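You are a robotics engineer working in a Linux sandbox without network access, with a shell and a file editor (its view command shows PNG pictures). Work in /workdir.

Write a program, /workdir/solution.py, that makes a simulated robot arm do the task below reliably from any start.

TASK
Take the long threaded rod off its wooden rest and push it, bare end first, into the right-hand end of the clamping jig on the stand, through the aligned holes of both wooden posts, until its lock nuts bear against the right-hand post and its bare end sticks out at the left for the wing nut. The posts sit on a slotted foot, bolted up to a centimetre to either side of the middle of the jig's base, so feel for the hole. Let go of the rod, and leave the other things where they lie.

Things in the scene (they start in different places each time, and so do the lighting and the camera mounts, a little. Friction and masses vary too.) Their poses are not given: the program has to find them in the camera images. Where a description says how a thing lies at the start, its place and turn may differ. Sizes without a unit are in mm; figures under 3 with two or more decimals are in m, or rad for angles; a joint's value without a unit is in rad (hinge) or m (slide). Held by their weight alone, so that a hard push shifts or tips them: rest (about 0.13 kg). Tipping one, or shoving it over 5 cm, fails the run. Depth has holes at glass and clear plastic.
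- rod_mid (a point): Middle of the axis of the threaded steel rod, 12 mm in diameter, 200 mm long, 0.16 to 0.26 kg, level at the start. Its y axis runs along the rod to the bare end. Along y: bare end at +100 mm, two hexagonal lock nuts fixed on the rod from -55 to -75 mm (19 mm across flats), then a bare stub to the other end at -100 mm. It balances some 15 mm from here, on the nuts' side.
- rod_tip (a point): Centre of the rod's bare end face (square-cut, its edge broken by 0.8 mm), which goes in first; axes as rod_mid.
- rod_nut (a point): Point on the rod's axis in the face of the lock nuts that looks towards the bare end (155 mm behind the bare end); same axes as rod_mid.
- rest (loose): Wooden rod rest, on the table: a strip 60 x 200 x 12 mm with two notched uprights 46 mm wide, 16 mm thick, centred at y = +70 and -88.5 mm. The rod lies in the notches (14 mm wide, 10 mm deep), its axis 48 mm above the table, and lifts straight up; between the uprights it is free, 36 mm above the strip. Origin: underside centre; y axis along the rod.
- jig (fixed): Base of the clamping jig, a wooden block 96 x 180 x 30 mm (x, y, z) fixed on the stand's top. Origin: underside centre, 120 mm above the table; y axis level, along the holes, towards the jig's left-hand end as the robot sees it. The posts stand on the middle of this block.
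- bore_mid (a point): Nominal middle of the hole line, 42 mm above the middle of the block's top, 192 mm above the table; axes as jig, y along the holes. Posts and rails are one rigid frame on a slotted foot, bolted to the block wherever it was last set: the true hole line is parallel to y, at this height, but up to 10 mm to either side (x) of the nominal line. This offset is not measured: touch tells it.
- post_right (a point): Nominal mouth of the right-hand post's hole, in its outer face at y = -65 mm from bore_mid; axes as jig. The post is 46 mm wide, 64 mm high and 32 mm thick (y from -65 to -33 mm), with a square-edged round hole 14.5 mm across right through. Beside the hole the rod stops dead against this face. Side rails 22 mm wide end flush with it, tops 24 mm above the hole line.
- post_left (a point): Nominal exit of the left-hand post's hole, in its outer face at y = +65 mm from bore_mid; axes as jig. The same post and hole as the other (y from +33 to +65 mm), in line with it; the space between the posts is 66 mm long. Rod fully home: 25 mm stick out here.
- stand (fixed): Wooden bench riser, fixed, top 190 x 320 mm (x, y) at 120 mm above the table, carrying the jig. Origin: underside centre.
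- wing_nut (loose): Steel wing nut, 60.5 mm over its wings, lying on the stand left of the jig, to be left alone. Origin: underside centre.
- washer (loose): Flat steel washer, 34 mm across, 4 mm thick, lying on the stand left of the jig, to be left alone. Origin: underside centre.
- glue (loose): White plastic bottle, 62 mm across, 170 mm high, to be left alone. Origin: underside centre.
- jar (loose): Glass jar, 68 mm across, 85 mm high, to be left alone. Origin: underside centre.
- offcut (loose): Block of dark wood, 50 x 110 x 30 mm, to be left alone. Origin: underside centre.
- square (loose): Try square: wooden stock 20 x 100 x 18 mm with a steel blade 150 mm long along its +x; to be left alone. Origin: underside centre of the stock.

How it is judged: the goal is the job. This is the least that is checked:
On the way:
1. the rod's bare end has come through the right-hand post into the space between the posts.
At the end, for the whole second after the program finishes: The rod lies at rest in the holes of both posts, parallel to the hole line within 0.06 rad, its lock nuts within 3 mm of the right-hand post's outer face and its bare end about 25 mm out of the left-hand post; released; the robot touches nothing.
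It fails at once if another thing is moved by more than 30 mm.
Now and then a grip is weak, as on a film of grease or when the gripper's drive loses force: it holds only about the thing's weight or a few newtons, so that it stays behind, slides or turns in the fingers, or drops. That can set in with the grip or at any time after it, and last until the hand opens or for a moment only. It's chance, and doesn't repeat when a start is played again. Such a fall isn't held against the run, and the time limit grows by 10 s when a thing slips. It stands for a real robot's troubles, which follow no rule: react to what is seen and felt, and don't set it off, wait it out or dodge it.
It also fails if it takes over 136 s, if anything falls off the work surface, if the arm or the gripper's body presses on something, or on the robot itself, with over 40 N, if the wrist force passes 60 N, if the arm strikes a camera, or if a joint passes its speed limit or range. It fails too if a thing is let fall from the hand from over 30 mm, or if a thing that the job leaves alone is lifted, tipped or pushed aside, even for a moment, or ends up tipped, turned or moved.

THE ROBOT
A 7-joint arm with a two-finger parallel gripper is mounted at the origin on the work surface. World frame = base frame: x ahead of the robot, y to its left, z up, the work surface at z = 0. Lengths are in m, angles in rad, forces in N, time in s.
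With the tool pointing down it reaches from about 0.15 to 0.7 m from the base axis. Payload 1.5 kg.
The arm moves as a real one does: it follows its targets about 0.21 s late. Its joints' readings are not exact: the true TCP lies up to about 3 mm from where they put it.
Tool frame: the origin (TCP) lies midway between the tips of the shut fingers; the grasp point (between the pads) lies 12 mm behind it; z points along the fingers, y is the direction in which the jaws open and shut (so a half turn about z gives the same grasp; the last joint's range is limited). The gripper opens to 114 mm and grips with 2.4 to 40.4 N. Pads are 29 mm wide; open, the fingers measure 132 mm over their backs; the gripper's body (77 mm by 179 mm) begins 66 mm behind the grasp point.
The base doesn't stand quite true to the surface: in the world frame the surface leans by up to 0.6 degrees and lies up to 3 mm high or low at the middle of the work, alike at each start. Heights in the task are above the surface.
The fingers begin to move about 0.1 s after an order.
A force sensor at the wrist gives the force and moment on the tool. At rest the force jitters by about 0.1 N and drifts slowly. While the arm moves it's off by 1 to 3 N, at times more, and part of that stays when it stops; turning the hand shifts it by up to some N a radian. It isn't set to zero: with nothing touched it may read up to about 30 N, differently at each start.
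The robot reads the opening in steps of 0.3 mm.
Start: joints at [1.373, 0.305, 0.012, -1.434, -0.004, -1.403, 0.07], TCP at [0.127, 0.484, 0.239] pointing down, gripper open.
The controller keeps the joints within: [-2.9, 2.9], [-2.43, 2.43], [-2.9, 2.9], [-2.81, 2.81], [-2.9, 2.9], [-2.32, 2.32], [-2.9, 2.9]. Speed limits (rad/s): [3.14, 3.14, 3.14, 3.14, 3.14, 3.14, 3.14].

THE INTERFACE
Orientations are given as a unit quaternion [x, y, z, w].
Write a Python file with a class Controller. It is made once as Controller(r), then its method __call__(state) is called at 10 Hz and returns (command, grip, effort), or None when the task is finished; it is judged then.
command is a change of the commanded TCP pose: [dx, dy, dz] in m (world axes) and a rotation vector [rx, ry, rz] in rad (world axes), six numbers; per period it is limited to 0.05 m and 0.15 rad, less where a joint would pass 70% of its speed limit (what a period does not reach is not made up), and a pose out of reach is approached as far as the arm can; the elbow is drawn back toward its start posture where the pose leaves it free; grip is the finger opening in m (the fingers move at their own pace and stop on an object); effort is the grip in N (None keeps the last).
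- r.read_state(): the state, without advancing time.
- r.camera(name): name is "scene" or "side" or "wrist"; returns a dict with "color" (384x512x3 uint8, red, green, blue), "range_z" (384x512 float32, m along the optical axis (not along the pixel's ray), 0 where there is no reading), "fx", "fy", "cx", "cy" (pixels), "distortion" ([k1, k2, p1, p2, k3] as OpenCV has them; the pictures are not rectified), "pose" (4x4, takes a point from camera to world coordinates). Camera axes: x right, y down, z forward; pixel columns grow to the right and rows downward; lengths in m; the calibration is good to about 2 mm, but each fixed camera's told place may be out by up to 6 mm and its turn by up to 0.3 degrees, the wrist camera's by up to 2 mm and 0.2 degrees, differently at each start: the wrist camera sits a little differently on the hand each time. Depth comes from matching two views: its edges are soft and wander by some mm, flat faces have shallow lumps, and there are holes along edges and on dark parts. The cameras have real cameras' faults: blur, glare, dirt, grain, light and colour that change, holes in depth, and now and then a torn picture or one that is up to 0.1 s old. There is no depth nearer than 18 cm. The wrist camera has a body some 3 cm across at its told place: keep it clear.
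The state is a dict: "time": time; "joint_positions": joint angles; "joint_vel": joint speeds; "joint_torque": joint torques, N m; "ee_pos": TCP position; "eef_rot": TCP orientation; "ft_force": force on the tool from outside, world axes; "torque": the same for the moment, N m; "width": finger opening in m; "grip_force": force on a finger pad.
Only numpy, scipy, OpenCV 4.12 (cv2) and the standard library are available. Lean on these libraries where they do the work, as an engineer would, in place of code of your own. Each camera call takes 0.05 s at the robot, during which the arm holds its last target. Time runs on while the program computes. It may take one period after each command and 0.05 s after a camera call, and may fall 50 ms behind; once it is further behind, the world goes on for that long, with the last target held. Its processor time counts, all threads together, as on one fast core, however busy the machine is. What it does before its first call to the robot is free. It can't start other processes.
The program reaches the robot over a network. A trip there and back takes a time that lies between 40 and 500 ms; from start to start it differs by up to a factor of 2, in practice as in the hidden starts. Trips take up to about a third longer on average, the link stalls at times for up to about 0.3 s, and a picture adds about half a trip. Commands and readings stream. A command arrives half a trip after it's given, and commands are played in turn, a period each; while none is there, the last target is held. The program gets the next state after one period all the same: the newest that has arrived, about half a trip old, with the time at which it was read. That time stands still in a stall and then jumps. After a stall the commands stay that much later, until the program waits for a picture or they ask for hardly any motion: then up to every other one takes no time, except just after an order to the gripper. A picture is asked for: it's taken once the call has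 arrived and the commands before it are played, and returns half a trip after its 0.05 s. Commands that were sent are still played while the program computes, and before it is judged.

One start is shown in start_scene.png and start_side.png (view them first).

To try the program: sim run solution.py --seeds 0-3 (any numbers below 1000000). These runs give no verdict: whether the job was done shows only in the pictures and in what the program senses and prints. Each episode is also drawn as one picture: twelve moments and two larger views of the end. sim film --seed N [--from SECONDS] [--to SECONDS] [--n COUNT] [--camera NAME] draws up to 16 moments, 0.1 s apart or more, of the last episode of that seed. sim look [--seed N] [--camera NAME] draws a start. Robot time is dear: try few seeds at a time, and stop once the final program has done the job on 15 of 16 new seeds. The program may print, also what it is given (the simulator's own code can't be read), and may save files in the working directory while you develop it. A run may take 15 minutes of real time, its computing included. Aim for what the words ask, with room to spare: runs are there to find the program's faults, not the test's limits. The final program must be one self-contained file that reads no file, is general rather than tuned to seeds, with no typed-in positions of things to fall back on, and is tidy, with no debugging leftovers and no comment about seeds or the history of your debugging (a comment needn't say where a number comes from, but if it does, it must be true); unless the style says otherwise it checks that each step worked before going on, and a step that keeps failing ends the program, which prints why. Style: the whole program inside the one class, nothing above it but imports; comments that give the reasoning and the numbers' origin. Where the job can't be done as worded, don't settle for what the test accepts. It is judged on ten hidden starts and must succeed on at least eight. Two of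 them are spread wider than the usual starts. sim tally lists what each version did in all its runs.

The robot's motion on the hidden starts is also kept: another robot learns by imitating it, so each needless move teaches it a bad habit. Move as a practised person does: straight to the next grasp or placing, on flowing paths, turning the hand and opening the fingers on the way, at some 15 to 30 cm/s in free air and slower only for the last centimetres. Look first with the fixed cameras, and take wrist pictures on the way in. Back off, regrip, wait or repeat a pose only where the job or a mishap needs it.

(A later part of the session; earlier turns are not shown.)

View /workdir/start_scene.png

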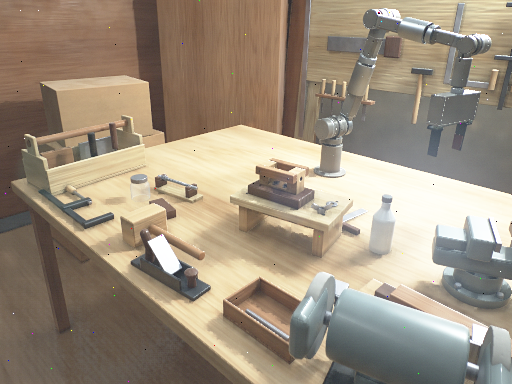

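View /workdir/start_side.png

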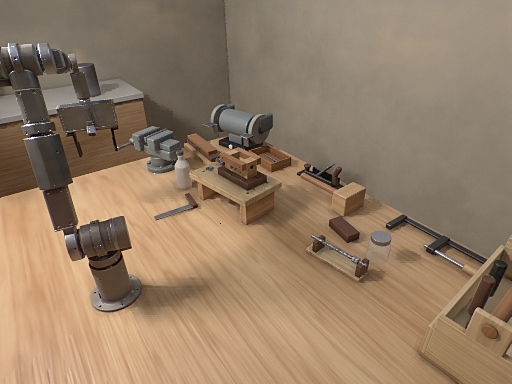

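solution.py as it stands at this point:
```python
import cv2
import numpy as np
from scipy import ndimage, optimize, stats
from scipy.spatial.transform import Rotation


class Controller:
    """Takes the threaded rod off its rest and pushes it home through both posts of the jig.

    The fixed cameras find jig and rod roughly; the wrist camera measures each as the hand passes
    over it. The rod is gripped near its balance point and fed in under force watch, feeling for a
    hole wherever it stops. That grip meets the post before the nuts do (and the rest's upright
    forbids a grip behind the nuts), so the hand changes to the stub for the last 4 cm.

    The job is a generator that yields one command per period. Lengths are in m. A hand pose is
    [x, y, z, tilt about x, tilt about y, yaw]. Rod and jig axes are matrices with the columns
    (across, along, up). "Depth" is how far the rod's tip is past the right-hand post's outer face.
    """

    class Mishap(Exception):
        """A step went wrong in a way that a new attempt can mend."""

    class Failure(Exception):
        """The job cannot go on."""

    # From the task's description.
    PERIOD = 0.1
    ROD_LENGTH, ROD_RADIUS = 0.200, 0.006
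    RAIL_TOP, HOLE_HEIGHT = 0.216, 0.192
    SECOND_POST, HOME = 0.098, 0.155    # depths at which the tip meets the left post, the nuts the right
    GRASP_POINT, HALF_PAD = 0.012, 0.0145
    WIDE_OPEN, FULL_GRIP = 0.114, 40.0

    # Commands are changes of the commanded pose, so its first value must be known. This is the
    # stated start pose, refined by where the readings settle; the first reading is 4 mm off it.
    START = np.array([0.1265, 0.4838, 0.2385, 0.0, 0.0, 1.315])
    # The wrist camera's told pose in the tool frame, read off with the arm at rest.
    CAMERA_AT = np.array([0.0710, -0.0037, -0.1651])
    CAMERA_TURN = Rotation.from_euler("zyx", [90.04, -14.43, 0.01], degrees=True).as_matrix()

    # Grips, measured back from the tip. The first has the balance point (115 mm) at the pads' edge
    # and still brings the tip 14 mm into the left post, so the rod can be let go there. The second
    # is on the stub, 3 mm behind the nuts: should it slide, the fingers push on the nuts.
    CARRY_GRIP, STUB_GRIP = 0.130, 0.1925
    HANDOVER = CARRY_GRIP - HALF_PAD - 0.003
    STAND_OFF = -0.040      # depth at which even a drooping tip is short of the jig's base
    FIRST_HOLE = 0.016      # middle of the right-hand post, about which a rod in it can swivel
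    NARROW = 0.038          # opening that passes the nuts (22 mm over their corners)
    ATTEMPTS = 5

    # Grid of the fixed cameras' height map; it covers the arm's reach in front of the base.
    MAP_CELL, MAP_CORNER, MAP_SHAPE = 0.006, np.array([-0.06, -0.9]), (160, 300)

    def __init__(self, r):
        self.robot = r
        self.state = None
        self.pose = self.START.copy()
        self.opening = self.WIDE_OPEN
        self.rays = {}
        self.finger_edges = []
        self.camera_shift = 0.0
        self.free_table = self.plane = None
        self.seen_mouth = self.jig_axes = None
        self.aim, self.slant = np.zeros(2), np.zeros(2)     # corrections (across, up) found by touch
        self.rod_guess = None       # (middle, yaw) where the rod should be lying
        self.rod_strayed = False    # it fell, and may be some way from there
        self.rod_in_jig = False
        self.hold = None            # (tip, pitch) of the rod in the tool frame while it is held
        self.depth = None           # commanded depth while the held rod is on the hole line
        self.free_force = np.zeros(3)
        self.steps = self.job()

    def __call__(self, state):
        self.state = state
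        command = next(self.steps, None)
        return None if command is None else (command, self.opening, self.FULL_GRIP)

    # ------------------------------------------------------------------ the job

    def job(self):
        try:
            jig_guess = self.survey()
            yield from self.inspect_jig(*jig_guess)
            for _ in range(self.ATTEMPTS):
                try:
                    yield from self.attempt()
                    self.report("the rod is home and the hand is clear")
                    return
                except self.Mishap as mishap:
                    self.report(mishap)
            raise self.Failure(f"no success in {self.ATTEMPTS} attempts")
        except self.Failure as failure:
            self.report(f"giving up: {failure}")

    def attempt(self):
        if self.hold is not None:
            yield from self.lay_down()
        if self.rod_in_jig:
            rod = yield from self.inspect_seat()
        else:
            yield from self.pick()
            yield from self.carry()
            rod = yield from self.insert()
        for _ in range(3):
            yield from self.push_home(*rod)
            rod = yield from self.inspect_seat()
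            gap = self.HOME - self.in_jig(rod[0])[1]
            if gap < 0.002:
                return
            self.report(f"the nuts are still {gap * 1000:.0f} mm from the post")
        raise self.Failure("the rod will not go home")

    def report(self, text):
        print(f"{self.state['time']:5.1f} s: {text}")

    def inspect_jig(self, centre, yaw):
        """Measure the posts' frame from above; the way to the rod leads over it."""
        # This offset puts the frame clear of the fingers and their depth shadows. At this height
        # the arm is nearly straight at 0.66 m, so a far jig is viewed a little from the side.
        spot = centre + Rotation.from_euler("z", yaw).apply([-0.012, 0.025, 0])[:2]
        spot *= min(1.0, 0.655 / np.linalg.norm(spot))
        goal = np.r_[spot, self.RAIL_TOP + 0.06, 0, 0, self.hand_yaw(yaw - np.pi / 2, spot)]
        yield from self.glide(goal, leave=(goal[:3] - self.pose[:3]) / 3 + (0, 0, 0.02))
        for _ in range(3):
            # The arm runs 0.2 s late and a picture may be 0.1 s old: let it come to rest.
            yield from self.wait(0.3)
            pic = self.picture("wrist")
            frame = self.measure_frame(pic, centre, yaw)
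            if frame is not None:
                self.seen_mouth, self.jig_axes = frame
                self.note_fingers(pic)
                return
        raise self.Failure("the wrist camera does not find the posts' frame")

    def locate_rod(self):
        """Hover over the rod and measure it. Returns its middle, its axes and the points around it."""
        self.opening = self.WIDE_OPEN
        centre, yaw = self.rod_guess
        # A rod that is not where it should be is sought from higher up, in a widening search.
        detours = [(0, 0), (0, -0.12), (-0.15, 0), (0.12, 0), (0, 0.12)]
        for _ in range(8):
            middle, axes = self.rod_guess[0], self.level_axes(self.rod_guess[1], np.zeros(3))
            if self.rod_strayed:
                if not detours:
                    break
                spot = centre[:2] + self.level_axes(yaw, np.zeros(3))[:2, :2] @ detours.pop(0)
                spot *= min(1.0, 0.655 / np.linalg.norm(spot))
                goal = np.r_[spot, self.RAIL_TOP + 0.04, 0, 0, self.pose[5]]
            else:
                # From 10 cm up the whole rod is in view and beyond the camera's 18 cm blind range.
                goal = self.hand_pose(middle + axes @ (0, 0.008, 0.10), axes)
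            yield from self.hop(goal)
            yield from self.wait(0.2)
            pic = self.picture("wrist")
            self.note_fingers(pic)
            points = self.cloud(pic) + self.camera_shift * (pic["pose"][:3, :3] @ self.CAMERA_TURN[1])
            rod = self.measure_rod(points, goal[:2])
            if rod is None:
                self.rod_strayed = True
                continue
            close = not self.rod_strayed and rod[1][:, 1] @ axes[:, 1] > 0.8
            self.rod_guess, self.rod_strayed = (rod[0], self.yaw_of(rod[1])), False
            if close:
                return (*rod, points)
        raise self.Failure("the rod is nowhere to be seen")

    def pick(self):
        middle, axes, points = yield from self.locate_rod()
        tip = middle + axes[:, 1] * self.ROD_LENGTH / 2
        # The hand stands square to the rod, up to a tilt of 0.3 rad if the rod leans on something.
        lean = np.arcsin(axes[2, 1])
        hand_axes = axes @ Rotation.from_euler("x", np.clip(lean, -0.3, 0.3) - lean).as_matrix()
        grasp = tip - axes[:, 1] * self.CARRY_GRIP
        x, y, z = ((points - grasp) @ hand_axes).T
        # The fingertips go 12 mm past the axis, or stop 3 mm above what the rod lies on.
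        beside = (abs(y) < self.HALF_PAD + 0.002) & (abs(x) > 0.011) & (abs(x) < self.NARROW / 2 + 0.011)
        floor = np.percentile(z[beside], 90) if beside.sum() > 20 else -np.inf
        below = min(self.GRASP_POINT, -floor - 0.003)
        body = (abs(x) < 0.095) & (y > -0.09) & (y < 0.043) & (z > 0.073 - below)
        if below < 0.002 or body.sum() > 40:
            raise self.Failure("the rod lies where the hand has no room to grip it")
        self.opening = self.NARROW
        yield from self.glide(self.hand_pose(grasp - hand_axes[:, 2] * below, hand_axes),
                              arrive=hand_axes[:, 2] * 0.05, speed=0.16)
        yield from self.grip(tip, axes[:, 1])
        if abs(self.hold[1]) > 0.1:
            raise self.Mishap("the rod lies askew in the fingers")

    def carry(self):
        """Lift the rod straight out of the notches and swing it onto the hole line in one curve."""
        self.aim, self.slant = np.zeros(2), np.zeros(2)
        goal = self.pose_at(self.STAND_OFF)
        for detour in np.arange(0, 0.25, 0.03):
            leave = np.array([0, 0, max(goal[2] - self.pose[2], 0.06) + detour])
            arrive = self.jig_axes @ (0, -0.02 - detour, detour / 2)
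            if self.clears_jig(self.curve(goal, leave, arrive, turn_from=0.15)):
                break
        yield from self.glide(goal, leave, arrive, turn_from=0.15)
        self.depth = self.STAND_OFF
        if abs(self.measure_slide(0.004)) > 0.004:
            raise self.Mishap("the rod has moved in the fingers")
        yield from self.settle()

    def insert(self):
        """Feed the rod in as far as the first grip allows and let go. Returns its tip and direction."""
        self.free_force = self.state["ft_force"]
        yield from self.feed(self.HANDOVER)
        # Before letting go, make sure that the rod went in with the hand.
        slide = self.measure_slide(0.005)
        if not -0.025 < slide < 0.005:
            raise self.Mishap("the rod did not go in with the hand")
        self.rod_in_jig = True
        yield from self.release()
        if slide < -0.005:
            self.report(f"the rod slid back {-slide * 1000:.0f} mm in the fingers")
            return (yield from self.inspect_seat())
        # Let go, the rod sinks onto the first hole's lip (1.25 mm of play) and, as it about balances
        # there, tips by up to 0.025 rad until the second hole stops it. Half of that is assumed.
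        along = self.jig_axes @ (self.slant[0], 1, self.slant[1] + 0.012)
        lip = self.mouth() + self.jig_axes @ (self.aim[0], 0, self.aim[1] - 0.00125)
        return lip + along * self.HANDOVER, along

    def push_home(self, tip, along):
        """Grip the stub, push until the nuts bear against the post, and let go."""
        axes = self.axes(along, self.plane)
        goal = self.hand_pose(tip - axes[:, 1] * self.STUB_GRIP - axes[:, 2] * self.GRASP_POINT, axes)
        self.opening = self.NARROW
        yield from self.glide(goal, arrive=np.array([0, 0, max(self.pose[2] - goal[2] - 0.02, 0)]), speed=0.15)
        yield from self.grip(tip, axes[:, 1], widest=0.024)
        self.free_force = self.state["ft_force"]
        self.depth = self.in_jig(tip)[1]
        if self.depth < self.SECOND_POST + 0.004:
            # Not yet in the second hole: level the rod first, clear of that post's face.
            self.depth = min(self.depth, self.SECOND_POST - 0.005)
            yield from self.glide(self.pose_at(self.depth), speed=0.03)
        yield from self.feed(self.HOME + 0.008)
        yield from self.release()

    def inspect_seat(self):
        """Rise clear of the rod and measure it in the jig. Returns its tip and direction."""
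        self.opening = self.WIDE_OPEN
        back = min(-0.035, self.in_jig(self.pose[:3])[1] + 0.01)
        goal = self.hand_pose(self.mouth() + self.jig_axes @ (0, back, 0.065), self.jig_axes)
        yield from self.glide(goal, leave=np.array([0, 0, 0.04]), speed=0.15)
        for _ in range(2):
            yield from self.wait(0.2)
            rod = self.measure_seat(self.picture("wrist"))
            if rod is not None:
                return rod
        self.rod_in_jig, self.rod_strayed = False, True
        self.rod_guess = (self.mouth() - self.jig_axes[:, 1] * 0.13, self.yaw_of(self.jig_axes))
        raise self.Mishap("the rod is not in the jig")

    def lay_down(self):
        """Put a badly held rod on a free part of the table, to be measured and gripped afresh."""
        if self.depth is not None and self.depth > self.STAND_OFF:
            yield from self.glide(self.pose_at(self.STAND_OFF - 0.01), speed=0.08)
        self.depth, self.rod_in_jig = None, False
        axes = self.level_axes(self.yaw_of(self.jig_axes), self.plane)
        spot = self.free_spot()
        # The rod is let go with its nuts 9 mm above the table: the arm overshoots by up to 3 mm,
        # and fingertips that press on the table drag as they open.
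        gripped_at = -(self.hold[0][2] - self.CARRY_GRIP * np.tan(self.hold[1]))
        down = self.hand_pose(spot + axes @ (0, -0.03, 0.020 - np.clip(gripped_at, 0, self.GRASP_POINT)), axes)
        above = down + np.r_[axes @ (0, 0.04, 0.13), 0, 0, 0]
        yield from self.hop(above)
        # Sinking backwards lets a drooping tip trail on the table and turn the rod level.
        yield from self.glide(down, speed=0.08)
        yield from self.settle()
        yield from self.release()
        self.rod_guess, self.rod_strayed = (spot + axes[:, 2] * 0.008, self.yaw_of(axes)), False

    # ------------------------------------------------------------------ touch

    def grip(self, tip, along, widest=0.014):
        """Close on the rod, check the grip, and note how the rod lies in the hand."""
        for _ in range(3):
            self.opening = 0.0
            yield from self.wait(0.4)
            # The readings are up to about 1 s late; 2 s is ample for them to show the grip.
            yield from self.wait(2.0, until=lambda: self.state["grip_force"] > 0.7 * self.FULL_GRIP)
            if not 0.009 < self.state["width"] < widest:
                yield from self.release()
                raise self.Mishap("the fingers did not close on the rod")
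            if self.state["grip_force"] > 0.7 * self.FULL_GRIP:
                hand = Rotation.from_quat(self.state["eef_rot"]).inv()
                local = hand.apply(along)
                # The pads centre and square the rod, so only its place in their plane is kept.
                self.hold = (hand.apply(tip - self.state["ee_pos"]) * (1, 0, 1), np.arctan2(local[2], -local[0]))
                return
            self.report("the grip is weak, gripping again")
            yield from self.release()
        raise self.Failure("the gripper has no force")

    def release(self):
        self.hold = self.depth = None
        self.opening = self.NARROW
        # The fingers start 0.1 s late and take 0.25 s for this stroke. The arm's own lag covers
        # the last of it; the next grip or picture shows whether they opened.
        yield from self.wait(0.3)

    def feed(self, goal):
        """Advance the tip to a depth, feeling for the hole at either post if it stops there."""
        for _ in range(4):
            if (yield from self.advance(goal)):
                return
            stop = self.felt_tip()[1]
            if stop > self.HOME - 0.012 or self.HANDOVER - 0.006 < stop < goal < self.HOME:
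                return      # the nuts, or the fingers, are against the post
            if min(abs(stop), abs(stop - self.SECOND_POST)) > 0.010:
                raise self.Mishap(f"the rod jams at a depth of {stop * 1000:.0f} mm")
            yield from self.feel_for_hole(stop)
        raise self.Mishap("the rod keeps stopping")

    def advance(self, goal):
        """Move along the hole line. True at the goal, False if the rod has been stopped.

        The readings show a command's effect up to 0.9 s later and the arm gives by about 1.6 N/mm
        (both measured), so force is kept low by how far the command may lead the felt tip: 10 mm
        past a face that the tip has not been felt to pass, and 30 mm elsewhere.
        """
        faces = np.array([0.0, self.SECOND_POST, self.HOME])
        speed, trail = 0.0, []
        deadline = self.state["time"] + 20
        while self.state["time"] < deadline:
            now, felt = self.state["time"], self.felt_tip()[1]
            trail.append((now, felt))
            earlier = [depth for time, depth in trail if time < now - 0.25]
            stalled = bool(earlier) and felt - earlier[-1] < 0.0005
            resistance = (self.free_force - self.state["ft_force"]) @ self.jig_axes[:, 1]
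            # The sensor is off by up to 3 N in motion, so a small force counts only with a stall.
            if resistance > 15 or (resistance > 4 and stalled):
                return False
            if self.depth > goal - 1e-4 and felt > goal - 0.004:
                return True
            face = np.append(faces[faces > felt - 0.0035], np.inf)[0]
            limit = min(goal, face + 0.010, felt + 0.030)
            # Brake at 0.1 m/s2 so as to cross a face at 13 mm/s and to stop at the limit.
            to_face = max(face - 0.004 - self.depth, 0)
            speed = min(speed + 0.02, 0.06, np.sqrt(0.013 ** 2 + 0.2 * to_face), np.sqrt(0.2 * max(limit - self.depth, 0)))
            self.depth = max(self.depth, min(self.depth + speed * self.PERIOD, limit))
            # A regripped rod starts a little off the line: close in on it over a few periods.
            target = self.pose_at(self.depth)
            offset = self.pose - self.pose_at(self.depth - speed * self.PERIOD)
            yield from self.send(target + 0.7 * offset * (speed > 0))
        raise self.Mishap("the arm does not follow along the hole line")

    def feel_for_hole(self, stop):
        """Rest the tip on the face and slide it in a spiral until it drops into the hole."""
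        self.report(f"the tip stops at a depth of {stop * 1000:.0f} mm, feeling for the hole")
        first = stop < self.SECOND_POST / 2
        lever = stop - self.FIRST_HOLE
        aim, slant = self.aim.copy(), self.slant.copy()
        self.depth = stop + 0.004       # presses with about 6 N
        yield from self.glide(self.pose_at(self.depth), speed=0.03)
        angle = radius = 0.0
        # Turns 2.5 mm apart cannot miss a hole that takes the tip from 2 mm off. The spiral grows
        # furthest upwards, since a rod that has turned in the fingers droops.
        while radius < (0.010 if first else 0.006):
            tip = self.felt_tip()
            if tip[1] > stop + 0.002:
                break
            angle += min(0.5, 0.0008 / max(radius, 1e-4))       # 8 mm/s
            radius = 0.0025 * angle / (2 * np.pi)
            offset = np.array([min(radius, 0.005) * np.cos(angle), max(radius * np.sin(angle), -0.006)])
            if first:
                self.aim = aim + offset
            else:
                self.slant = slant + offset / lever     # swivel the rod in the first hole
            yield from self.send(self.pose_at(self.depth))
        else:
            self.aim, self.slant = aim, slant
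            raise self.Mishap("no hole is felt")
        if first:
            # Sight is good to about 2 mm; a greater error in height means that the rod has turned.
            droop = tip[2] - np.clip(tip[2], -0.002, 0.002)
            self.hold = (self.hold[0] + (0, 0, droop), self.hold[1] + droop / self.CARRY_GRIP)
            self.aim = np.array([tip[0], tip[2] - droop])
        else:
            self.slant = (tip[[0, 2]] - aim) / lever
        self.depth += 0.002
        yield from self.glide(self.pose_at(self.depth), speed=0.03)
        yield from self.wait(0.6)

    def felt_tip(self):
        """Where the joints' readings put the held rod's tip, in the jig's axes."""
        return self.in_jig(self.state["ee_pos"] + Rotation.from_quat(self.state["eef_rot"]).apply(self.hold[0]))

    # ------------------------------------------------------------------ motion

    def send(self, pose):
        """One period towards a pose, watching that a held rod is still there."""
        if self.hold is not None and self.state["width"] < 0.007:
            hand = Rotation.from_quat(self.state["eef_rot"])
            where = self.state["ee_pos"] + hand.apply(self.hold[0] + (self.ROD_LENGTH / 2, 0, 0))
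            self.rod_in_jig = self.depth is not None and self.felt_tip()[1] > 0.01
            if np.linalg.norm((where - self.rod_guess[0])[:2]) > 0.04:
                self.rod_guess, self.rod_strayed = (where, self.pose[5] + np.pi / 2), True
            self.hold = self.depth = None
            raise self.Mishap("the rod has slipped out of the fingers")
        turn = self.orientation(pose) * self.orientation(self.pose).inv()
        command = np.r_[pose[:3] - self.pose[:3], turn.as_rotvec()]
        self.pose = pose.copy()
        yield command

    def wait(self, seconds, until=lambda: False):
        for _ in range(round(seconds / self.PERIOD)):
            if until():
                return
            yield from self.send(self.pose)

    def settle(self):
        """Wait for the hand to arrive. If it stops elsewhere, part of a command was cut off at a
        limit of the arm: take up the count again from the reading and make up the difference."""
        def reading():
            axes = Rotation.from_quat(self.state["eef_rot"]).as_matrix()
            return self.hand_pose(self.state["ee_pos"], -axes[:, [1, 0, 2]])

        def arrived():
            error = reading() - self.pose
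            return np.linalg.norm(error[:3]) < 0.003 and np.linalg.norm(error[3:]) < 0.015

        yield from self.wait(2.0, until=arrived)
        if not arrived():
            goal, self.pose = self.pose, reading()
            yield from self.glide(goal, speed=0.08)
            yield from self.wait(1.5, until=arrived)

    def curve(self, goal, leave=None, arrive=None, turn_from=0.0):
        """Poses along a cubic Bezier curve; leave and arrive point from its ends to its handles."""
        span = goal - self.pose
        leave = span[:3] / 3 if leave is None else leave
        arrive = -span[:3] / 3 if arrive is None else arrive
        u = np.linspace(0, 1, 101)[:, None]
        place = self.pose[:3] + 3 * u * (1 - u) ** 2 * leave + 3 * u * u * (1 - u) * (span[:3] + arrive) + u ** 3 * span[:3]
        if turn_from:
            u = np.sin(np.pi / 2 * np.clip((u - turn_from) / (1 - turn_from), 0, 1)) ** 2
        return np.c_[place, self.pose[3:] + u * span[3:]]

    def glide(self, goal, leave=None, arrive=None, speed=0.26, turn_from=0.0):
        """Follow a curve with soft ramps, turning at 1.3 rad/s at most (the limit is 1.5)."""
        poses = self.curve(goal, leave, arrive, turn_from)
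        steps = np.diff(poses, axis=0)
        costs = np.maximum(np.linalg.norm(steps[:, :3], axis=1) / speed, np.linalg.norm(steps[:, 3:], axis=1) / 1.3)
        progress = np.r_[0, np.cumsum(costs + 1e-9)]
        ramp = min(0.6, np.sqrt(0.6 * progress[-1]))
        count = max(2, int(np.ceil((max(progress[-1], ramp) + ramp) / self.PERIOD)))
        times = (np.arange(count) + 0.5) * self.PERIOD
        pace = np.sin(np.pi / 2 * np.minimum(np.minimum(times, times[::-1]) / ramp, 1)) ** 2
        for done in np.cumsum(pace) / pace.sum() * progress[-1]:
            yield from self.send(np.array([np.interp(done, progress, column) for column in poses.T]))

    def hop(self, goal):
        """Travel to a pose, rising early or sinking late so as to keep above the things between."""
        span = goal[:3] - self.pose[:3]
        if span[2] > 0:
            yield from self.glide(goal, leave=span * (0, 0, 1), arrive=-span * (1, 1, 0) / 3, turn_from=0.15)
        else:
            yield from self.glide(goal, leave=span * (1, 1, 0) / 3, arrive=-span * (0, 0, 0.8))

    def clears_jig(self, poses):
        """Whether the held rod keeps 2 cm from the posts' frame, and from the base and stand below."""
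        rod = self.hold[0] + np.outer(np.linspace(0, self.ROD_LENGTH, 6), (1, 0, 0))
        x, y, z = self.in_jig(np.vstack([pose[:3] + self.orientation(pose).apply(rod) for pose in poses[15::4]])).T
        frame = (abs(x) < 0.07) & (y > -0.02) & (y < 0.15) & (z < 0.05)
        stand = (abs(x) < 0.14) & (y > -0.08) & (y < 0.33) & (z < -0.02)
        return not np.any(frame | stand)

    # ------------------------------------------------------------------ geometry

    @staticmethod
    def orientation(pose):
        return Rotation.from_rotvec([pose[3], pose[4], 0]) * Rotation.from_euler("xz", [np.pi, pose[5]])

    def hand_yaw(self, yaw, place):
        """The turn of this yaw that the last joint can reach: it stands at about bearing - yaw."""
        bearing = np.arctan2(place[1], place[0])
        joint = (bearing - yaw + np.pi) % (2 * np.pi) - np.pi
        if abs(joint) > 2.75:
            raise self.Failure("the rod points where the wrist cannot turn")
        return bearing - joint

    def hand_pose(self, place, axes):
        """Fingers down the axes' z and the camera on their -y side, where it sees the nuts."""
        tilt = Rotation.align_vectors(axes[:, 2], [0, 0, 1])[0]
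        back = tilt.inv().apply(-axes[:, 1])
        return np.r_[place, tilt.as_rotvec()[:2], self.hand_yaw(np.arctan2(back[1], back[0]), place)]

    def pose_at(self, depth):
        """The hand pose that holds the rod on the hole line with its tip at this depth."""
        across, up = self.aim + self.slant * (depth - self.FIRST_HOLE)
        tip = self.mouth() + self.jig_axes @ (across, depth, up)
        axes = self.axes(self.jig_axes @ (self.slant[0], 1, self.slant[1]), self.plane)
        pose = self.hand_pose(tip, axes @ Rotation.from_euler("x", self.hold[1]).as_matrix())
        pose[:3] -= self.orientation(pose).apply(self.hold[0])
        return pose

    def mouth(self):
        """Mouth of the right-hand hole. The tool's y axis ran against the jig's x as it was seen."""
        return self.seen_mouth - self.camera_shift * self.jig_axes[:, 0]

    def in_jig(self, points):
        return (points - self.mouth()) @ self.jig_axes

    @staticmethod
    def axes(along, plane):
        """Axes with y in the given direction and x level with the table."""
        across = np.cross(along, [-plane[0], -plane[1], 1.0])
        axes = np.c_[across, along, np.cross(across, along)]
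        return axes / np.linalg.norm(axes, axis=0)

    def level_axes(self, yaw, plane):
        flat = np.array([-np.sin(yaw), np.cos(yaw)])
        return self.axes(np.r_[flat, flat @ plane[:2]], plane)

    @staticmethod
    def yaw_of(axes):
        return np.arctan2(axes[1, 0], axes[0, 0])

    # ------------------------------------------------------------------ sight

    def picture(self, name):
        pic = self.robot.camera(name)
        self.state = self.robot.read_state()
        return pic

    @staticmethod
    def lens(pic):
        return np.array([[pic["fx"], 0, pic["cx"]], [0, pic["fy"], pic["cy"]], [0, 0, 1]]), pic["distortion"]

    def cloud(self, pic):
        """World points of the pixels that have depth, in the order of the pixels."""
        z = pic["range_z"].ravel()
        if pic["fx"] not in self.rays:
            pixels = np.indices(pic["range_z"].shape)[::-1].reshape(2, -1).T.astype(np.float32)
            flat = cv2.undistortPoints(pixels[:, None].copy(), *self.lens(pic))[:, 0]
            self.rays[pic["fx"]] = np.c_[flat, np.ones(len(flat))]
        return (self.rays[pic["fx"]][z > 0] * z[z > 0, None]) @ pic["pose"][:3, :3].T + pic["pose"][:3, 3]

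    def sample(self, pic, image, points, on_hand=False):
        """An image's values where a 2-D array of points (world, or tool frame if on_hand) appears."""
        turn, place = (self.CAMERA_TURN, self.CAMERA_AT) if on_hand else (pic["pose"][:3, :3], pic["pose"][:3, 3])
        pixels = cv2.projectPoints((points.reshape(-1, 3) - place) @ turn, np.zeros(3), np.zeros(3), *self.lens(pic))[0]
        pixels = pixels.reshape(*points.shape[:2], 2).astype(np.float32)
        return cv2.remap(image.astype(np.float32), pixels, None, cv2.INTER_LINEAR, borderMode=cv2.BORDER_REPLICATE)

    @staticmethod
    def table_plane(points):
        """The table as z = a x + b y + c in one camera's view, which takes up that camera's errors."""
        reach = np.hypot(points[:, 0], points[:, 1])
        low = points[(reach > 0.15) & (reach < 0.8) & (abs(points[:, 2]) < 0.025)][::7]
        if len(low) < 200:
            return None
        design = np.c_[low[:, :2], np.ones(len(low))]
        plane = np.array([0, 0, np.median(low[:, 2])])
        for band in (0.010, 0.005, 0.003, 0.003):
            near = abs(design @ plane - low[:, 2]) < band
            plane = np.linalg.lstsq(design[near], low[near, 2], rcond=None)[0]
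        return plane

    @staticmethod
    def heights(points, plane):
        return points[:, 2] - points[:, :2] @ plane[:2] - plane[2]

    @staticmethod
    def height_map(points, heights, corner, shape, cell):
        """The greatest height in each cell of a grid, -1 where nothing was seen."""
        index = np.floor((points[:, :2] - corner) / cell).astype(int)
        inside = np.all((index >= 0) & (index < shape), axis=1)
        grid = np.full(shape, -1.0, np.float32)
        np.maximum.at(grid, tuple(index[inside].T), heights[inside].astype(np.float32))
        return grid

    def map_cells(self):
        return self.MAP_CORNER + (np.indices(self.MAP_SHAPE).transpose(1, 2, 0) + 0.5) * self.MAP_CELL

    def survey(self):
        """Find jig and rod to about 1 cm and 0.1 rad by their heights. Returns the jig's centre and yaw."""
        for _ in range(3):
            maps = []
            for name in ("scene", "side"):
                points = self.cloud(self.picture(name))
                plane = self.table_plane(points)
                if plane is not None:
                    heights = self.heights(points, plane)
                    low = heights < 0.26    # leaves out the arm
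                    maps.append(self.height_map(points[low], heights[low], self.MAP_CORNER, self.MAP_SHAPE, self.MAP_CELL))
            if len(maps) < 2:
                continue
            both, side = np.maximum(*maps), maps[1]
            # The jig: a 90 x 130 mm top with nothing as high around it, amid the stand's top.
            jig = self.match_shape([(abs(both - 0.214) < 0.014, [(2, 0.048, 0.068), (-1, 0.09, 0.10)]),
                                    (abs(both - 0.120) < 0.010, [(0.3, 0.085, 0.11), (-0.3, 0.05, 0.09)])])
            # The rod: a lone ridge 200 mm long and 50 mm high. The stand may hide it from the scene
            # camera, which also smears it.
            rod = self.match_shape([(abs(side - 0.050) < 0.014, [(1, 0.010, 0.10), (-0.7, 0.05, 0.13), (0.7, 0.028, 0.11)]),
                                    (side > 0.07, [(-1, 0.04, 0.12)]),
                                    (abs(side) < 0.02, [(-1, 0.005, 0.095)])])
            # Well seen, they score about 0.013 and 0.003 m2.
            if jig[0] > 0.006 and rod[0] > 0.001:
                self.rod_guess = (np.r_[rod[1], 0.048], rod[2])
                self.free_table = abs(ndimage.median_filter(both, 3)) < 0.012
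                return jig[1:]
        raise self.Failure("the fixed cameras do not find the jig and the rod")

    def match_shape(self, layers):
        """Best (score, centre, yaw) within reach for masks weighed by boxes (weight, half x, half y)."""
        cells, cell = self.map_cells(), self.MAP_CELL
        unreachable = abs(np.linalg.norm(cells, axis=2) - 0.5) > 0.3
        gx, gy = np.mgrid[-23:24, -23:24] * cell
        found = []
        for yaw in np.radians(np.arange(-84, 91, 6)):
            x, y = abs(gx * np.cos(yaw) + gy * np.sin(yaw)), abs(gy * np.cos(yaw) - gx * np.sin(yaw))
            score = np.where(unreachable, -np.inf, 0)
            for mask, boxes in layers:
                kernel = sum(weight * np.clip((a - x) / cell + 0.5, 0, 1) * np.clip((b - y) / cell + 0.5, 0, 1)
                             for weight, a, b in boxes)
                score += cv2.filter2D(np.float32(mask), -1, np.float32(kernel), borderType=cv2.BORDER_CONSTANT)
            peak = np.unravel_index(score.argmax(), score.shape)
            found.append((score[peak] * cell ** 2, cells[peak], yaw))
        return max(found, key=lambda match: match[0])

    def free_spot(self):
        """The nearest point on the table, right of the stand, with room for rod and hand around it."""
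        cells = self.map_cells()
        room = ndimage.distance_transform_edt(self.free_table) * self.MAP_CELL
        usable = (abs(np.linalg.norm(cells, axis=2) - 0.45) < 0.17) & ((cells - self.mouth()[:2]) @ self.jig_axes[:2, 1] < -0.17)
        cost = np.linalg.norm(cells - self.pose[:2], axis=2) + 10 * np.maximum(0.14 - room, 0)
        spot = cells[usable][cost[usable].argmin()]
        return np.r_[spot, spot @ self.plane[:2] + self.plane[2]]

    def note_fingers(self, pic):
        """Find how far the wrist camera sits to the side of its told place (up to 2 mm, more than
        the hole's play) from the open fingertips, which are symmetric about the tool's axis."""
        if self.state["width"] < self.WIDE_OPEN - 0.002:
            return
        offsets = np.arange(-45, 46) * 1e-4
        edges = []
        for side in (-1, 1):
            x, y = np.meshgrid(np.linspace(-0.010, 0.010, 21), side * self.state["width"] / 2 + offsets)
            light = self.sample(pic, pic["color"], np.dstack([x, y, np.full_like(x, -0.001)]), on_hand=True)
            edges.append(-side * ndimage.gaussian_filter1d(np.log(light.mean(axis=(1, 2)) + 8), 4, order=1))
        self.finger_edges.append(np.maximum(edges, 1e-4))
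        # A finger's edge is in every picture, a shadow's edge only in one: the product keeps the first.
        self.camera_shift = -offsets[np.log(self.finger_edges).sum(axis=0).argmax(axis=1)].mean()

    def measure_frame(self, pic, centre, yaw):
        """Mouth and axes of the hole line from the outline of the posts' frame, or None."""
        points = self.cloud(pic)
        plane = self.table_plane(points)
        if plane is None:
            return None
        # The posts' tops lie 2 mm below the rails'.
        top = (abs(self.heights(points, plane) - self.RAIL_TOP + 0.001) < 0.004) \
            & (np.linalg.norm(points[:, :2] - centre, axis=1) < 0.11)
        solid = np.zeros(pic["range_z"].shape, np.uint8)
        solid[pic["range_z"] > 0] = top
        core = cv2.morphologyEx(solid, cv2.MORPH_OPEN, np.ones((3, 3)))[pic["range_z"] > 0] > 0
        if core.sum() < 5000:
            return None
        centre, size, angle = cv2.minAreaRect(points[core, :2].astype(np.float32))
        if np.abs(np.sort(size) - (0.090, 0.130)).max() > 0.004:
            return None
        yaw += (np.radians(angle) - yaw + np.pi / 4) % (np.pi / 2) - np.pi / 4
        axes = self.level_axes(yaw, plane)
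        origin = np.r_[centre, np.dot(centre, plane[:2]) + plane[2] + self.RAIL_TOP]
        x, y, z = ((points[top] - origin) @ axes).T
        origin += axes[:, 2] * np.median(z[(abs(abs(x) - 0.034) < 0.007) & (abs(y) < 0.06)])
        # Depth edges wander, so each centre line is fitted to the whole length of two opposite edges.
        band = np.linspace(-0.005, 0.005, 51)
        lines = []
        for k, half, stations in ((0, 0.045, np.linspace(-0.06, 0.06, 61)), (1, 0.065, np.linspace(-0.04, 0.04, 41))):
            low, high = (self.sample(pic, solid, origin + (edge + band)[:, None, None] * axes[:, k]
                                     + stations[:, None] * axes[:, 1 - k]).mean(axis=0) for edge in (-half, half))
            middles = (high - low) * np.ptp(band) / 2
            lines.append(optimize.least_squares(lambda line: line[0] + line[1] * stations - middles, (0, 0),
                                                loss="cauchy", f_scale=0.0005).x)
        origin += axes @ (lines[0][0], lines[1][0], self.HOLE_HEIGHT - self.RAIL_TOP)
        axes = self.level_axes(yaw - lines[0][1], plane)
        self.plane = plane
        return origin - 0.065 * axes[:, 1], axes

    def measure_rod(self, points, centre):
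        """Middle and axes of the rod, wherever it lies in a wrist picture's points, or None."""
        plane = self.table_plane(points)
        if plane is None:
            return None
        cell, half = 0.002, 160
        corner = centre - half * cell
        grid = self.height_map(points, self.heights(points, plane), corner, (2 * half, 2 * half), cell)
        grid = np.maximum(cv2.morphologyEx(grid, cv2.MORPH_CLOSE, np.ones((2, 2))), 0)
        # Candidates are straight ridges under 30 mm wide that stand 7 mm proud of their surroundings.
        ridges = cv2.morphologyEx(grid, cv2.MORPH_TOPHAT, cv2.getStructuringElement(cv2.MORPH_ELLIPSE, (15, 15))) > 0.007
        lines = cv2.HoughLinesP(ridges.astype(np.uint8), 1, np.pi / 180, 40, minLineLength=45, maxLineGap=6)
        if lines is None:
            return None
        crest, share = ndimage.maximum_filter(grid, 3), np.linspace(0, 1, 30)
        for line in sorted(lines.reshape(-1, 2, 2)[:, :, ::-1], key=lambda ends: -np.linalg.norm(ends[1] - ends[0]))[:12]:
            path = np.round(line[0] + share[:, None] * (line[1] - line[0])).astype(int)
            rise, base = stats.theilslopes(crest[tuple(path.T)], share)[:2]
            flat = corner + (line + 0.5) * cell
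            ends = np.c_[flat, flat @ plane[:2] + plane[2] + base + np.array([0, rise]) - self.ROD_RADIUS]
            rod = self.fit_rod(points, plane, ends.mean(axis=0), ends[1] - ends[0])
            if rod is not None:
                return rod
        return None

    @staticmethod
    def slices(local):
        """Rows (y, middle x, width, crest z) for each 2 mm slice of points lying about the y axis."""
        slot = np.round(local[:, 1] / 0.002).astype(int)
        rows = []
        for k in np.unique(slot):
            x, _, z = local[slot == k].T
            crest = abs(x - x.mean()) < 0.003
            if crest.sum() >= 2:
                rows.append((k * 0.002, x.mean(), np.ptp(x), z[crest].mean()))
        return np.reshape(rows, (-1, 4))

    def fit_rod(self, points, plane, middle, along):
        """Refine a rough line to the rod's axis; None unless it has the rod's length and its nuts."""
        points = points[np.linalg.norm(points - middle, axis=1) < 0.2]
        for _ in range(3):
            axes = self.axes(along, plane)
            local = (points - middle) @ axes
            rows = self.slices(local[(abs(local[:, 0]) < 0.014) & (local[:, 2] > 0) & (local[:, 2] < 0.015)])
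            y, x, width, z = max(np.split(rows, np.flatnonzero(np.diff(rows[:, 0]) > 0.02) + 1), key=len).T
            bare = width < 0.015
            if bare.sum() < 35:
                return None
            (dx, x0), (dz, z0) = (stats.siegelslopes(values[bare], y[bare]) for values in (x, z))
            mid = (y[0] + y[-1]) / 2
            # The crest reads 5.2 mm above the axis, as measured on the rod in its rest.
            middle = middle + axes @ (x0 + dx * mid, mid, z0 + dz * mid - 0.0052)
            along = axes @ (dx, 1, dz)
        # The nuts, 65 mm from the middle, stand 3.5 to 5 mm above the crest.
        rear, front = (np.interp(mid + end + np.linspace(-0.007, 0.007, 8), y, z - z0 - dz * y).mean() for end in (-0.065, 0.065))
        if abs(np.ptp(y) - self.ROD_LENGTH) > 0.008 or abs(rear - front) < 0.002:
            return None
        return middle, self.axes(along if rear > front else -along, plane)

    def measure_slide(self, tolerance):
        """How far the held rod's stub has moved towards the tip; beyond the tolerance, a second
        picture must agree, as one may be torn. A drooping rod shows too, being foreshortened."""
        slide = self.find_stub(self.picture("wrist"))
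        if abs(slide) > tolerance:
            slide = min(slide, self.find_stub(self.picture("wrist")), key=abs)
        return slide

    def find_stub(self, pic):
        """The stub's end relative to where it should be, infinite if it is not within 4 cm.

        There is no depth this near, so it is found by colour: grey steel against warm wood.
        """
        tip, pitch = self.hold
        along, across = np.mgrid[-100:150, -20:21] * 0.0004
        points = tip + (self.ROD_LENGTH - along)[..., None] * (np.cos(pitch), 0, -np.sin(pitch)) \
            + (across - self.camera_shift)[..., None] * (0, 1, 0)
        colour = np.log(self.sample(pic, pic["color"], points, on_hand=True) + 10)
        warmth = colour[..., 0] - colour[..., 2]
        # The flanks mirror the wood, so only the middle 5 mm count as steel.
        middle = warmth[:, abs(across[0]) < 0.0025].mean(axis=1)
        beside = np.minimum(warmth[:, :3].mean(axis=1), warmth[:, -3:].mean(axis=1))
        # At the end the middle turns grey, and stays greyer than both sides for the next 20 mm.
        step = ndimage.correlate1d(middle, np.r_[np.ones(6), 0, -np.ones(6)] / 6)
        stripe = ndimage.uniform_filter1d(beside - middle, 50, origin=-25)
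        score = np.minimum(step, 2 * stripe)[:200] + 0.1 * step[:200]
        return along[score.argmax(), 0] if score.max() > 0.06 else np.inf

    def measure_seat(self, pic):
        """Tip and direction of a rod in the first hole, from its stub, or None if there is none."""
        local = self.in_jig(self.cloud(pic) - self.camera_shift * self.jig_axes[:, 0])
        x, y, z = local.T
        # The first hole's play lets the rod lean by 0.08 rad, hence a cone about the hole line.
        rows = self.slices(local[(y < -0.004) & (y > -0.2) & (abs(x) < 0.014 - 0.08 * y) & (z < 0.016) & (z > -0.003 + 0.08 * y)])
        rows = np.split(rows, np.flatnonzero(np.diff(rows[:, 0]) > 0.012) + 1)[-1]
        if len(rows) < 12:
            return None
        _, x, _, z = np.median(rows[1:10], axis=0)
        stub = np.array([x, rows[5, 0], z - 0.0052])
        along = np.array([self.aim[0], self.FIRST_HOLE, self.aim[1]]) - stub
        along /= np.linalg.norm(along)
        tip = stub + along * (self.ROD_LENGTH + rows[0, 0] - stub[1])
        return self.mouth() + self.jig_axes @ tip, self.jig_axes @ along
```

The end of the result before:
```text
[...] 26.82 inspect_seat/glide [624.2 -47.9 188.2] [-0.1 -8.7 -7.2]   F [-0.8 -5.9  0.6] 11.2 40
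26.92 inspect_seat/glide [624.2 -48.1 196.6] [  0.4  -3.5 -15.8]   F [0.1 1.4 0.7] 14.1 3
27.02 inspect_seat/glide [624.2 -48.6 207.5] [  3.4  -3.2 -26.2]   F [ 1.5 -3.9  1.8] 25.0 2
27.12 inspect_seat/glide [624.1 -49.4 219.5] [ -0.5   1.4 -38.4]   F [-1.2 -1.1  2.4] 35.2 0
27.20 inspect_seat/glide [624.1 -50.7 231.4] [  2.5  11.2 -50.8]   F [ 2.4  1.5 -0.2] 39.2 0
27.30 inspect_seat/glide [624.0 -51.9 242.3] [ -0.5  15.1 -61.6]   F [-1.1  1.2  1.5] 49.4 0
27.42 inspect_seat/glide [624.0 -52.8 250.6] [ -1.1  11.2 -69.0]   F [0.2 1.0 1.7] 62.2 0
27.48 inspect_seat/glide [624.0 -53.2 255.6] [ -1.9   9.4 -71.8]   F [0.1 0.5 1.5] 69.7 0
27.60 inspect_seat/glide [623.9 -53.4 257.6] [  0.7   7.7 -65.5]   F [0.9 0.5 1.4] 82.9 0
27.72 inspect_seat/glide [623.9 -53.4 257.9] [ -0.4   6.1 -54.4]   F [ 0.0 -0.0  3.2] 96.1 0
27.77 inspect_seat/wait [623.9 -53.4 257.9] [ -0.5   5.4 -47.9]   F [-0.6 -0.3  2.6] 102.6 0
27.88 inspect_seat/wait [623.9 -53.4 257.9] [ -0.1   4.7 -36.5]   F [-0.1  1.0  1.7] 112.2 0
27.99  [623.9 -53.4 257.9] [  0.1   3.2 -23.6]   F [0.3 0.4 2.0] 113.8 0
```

```bash
cd /workdir; python3 - <<'E'
s=open('solution.py').read()
def rep(a,b):
    global s
    assert s.count(a)==1,a
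    s=s.replace(a,b)
a=s.index("    def feed(");b=s.index("    def feel_for_hole")
s=s[:a]+'''    def feed(self, goal):
        """Advance the tip to a depth, feeling for the hole at either post if it stops there."""
        for _ in range(4):
            if (yield from self.advance(goal)):
                return
            stop = self.felt_tip()[1]
            if stop > goal - 0.016 and stop > self.SECOND_POST + 0.006:
                return      # the nuts, or the fingers, are against the post
            if min(abs(stop), abs(stop - self.SECOND_POST)) > 0.010:
                raise self.Mishap(f"the rod jams at a depth of {stop * 1000:.0f} mm")
            yield from self.feel_for_hole(stop)
        raise self.Mishap("the rod keeps stopping")

    def advance(self, goal):
        """Move along the hole line. True at the goal, False if the rod has been stopped.

        The readings show a command's effect up to 0.9 s later, and the arm gives by about 1.6 N/mm
        (both measured). So the force is bounded by letting the command go no more than 15 mm past a
        face until the tip is felt to be through, and by crossing those 15 mm slowly.
        """
        faces = np.array([0.0, self.SECOND_POST, self.HOME, np.inf])
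        speed, trail = 0.0, []
        offset = self.pose - self.pose_at(self.depth)
        while True:
            now, felt = self.state["time"], self.felt_tip()[1]
            trail.append((now, felt))
            still_for = now - max([time for time, depth in trail if depth < felt - 0.0005], default=trail[0][0])
            resistance = (self.free_force - self.state["ft_force"]) @ self.jig_axes[:, 1]
            # The sensor is off by up to 3 N in motion, so a small force counts only with a stall.
            if resistance > 15 or (resistance > 4 and still_for > 0.3 and now > trail[0][0] + 1.0) or still_for > 2.0:
                return False
            face = faces[faces > felt - 0.0035][0]      # contact was felt within 2.5 mm of where expected
            if self.depth >= goal and (face > goal or felt > goal - 0.001):
                return True
            limit = min(goal, face + 0.015, felt + 0.060)
            # Brake at 0.1 m/s2, so as to cross a face at 14 mm/s and to stop at the limit.
            to_face, to_limit = max(face - 0.005 - self.depth, 0), max(limit - self.depth, 0)
            speed = min(speed + 0.015, 0.06, np.sqrt(0.014 ** 2 + 0.2 * to_face), np.sqrt(0.2 * to_limit))
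            self.depth = max(self.depth, min(self.depth + speed * self.PERIOD, limit))
            offset *= 0.7       # a regripped rod starts a little off the line
            yield from self.send(self.pose_at(self.depth) + offset)

'''+s[b:]
rep('''        yield from self.feed(self.HOME + 0.008)
''','''        yield from self.feed(self.HOME + 0.006)
        # Ease off before opening, or the hand springs forward.
        self.depth = min(self.depth, self.felt_tip()[1])
        yield from self.glide(self.pose_at(self.depth))
''')
rep('''        # The fingers start 0.1 s late and take 0.25 s for this stroke. The arm's own lag covers
        # the last of it; the next grip or picture shows whether they opened.
        yield from self.wait(0.3)''','''        # The fingers start 0.1 s late and take 0.25 s for this stroke; the arm's lag covers the rest.
        yield from self.wait(0.2)''')
rep('''            self.report("the grip is weak, gripping again")
            yield from self.release()
''','''            self.report("the grip is weak, gripping again")
            yield from self.release()
            yield from self.wait(2.0, until=lambda: self.state["width"] > widest)
''')
open('solution.py','w').write(s)
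E
cat > inj.py <<'E'
class Mid(Base):
    plan={1386055:'aim',1388721:'yaw',1405316:'pitch',1404544:'drop',1402115:'droop',1392340:'slide'}
    def __init__(s,r):
        super().__init__(r); s.mode=None; s.k=0; s.done=False; s.eff=None; s.op=None
    def __call__(s,st):
        out=super().__call__(st)
        if out is None: return None
        if s.mode is None: s.mode=s.plan[int(s.pics[0][1]['pose'][0,3]*1e6)]; print('MODE',s.mode)
        c,o,e=out
        if s.hold is not None or s.k: s.k+=1
        if s.mode=='drop' and 13<=s.k<16: o=0.04
        if s.mode=='droop' and 8<=s.k<30: e=2.4
        if s.mode=='slide' and s.depth is not None and s.depth>0.06 and not s.rod_in_jig: e=4
        return c,o,e
    def carry(s):
        if not s.done:
            s.done=True
            if s.mode=='aim': s.seen_mouth=s.seen_mouth+s.jig_axes@(0.003,0,-0.003)
            if s.mode in('yaw','slide'): s.jig_axes=s.jig_axes@Rotation.from_euler('z',0.04).as_matrix()
            if s.mode=='pitch': s.hold=(s.hold[0]-(0,0,0.007),s.hold[1]-0.007/0.13)
        yield from super().carry()
E
python3 mk.py inj.py; sim run dev.py --seeds 0-5
```

```text
seed 0: stopped at 146.01 s: out of time (146.01 s, 0.78 s of it while the program computed)
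  peaks (forces smoothed over 0.04 s; joint_speed as a share of its limit): {'wrist_N': 40.76, 'joint_speed': 0.26}
  printed:
    MODE aim
     14.5 s: slide 0.0 shift -1.30
     16.9 s: advance False tip [ 0.3  0.2 -0.7] F [ 0.2 -4.1  0.6]
     16.9 s: the tip stops at a depth of 0 mm, feeling for the hole
     34.0 s: no hole is felt
     46.2 s: slide -1.2 shift -1.30
     48.7 s: advance False tip [ 0.   1.6 -0.8] F [-0.2 -5.1  0.5]
     48.7 s: the tip stops at a depth of 2 mm, feeling for the hole
     52.4 s: advance False tip [-0.7  6.  -1.7] F [ -1.2 -15.4   2.5]
     52.4 s: the tip stops at a depth of 6 mm, feeling for the hole
     70.9 s: no hole is felt
     83.3 s: slide 0.0 shift -1.35
     85.7 s: advance False tip [-0.   0.2 -0.7] F [ 0.1 -4.2  0.5]
     85.7 s: the tip stops at a depth of 0 mm, feeling for the hole
    102.8 s: no hole is felt
    115.1 s: slide -0.8 shift -1.35
    117.7 s: advance False tip [-0.1  1.1 -0.9] F [ 0.1 -6.6  0.8]
    117.7 s: the tip stops at a depth of 1 mm, feeling for the hole
    134.7 s: no hole is felt
seed 1: ran (32.07 s, 0.5 s of it while the program computed)
  peaks (forces smoothed over 0.04 s; joint_speed as a share of its limit): {'wrist_N': 9.15, 'joint_speed': 0.23}
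  printed:
    MODE yaw
     13.2 s: slide -1.2 shift 0.65
     18.5 s: advance False tip [  0.6 100.1  -0.6] F [ 0.3 -5.5  0.4]
     18.5 s: the tip stops at a depth of 100 mm, feeling for the hole
     22.9 s: advance True tip [  2.3 104.2   1.6] F [0.3 0.1 0.3]
     23.5 s: slide -1.2 shift 0.65
     28.1 s: advance False tip [  4.9 156.6   3.1] F [ 1.2 -5.  -2.2]
     30.6 s: seat (array([  5.8, 153.7,   4.2]), array([ 41.8, 998.7,  30.2]))
     30.6 s: the rod is home and the hand is clear
    /workdir/data/run_1388721.pkl
seed 2: ran (59.45 s, 0.58 s of it while the program computed)
  peaks (forces smoothed over 0.04 s; joint_speed as a share of its limit): {'wrist_N': 9.46, 'joint_speed': 0.3}
  printed:
    MODE pitch
     13.2 s: slide 0.0 shift -1.05
     15.6 s: advance False tip [ 0.6  0.5 -0.8] F [-0.4 -6.2  1.2]
     15.6 s: the tip stops at a depth of 0 mm, feeling for the hole
     32.7 s: no hole is felt
     45.2 s: slide -0.4 shift -1.00
     50.2 s: advance True tip [  0.  103.7   0. ] F [ 0.4 -0.  -0. ]
     50.8 s: slide -0.4 shift -1.00
     55.5 s: advance False tip [  1.3 156.4  -1.1] F [ 0.1 -4.2 -2. ]
     58.0 s: seat (array([  0.1, 154. ,   2.5]), array([  1. , 999.8,  18.1]))
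     58.0 s: the rod is home and the hand is clear
    /workdir/data/run_1405316.pkl
seed 3: ran (38.0 s, 0.49 s of it while the program computed)
  peaks (forces smoothed over 0.04 s; joint_speed as a share of its limit): {'wrist_N': 9.59, 'joint_speed': 0.27}
  printed:
    MODE drop
     13.6 s: slide inf shift -0.95
     14.2 s: slide inf shift -0.95
     14.2 s: the rod has moved in the fingers
     14.2 s: the rod has slipped out of the fingers
     23.5 s: slide 0.0 shift -0.90
     28.6 s: advance True tip [  0.1 103.7   0. ] F [-0.4 -0.4  0. ]
     29.3 s: slide 0.0 shift -0.90
     33.9 s: advance False tip [  0.9 155.2  -1.3] F [-1.6 -4.3 -0.6]
     36.5 s: seat (array([  2.5, 153.9,   3. ]), array([ 18. , 999.6,  22. ]))
     36.5 s: the rod is home and the hand is clear
    /workdir/data/run_1404544.pkl
seed 4: ran (47.16 s, 0.44 s of it while the program computed)
  peaks (forces smoothed over 0.04 s; joint_speed as a share of its limit): {'wrist_N': 10.38, 'joint_speed': 0.31}
  printed:
    MODE droop
     15.9 s: slide -0.4 shift -0.75
     18.4 s: advance False tip [ 1.8  1.  -0.9] F [-0.  -4.   0.2]
     18.4 s: the tip stops at a depth of 1 mm, feeling for the hole
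     36.8 s: advance True tip [  0.2 102.6   2. ] F [-0.4  0.1 -0.1]
     37.6 s: slide -0.8 shift -0.75
     43.0 s: advance False tip [  0.6 156.9   0.2] F [-3.2 -4.   0.9]
     45.5 s: seat (array([  3. , 153.7,   9.3]), array([ 20. , 998.4,  53.3]))
     45.5 s: the rod is home and the hand is clear
    /workdir/data/run_1402115.pkl
seed 5: ran (33.05 s, 0.53 s of it while the program computed)
  peaks (forces smoothed over 0.04 s; joint_speed as a share of its limit): {'wrist_N': 8.96, 'joint_speed': 0.41}
  printed:
    MODE slide
     15.5 s: slide 1.6 shift -1.25
     20.8 s: advance False tip [ 1.3 97.5 -1.5] F [-1.9 -5.6  1.4]
     20.8 s: the tip stops at a depth of 97 mm, feeling for the hole
     23.3 s: advance True tip [  2.1 101.7  -2. ] F [-0.8 -5.3  0.5]
     24.2 s: slide -3.2 shift -1.25
     29.1 s: advance False tip [  3.6 156.9  -5.4] F [-2.4 -4.7  1.4]
     31.5 s: seat (array([  4.6, 153.9,   2.2]), array([ 33.4, 999.3,  16.3]))
     31.5 s: the rod is home and the hand is clear
    /workdir/data/run_1392340.pkl
seed 0 drawn, picture: /workdir/pics/film_28_0.png
seed 1 drawn, picture: /workdir/pics/film_28_1.png
seed 2 drawn, picture: /workdir/pics/film_28_2.png
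seed 3 drawn, picture: /workdir/pics/film_28_3.png
seed 4 drawn, picture: /workdir/pics/film_28_4.png
seed 5 drawn, picture: /workdir/pics/film_28_5.png
6 run
```

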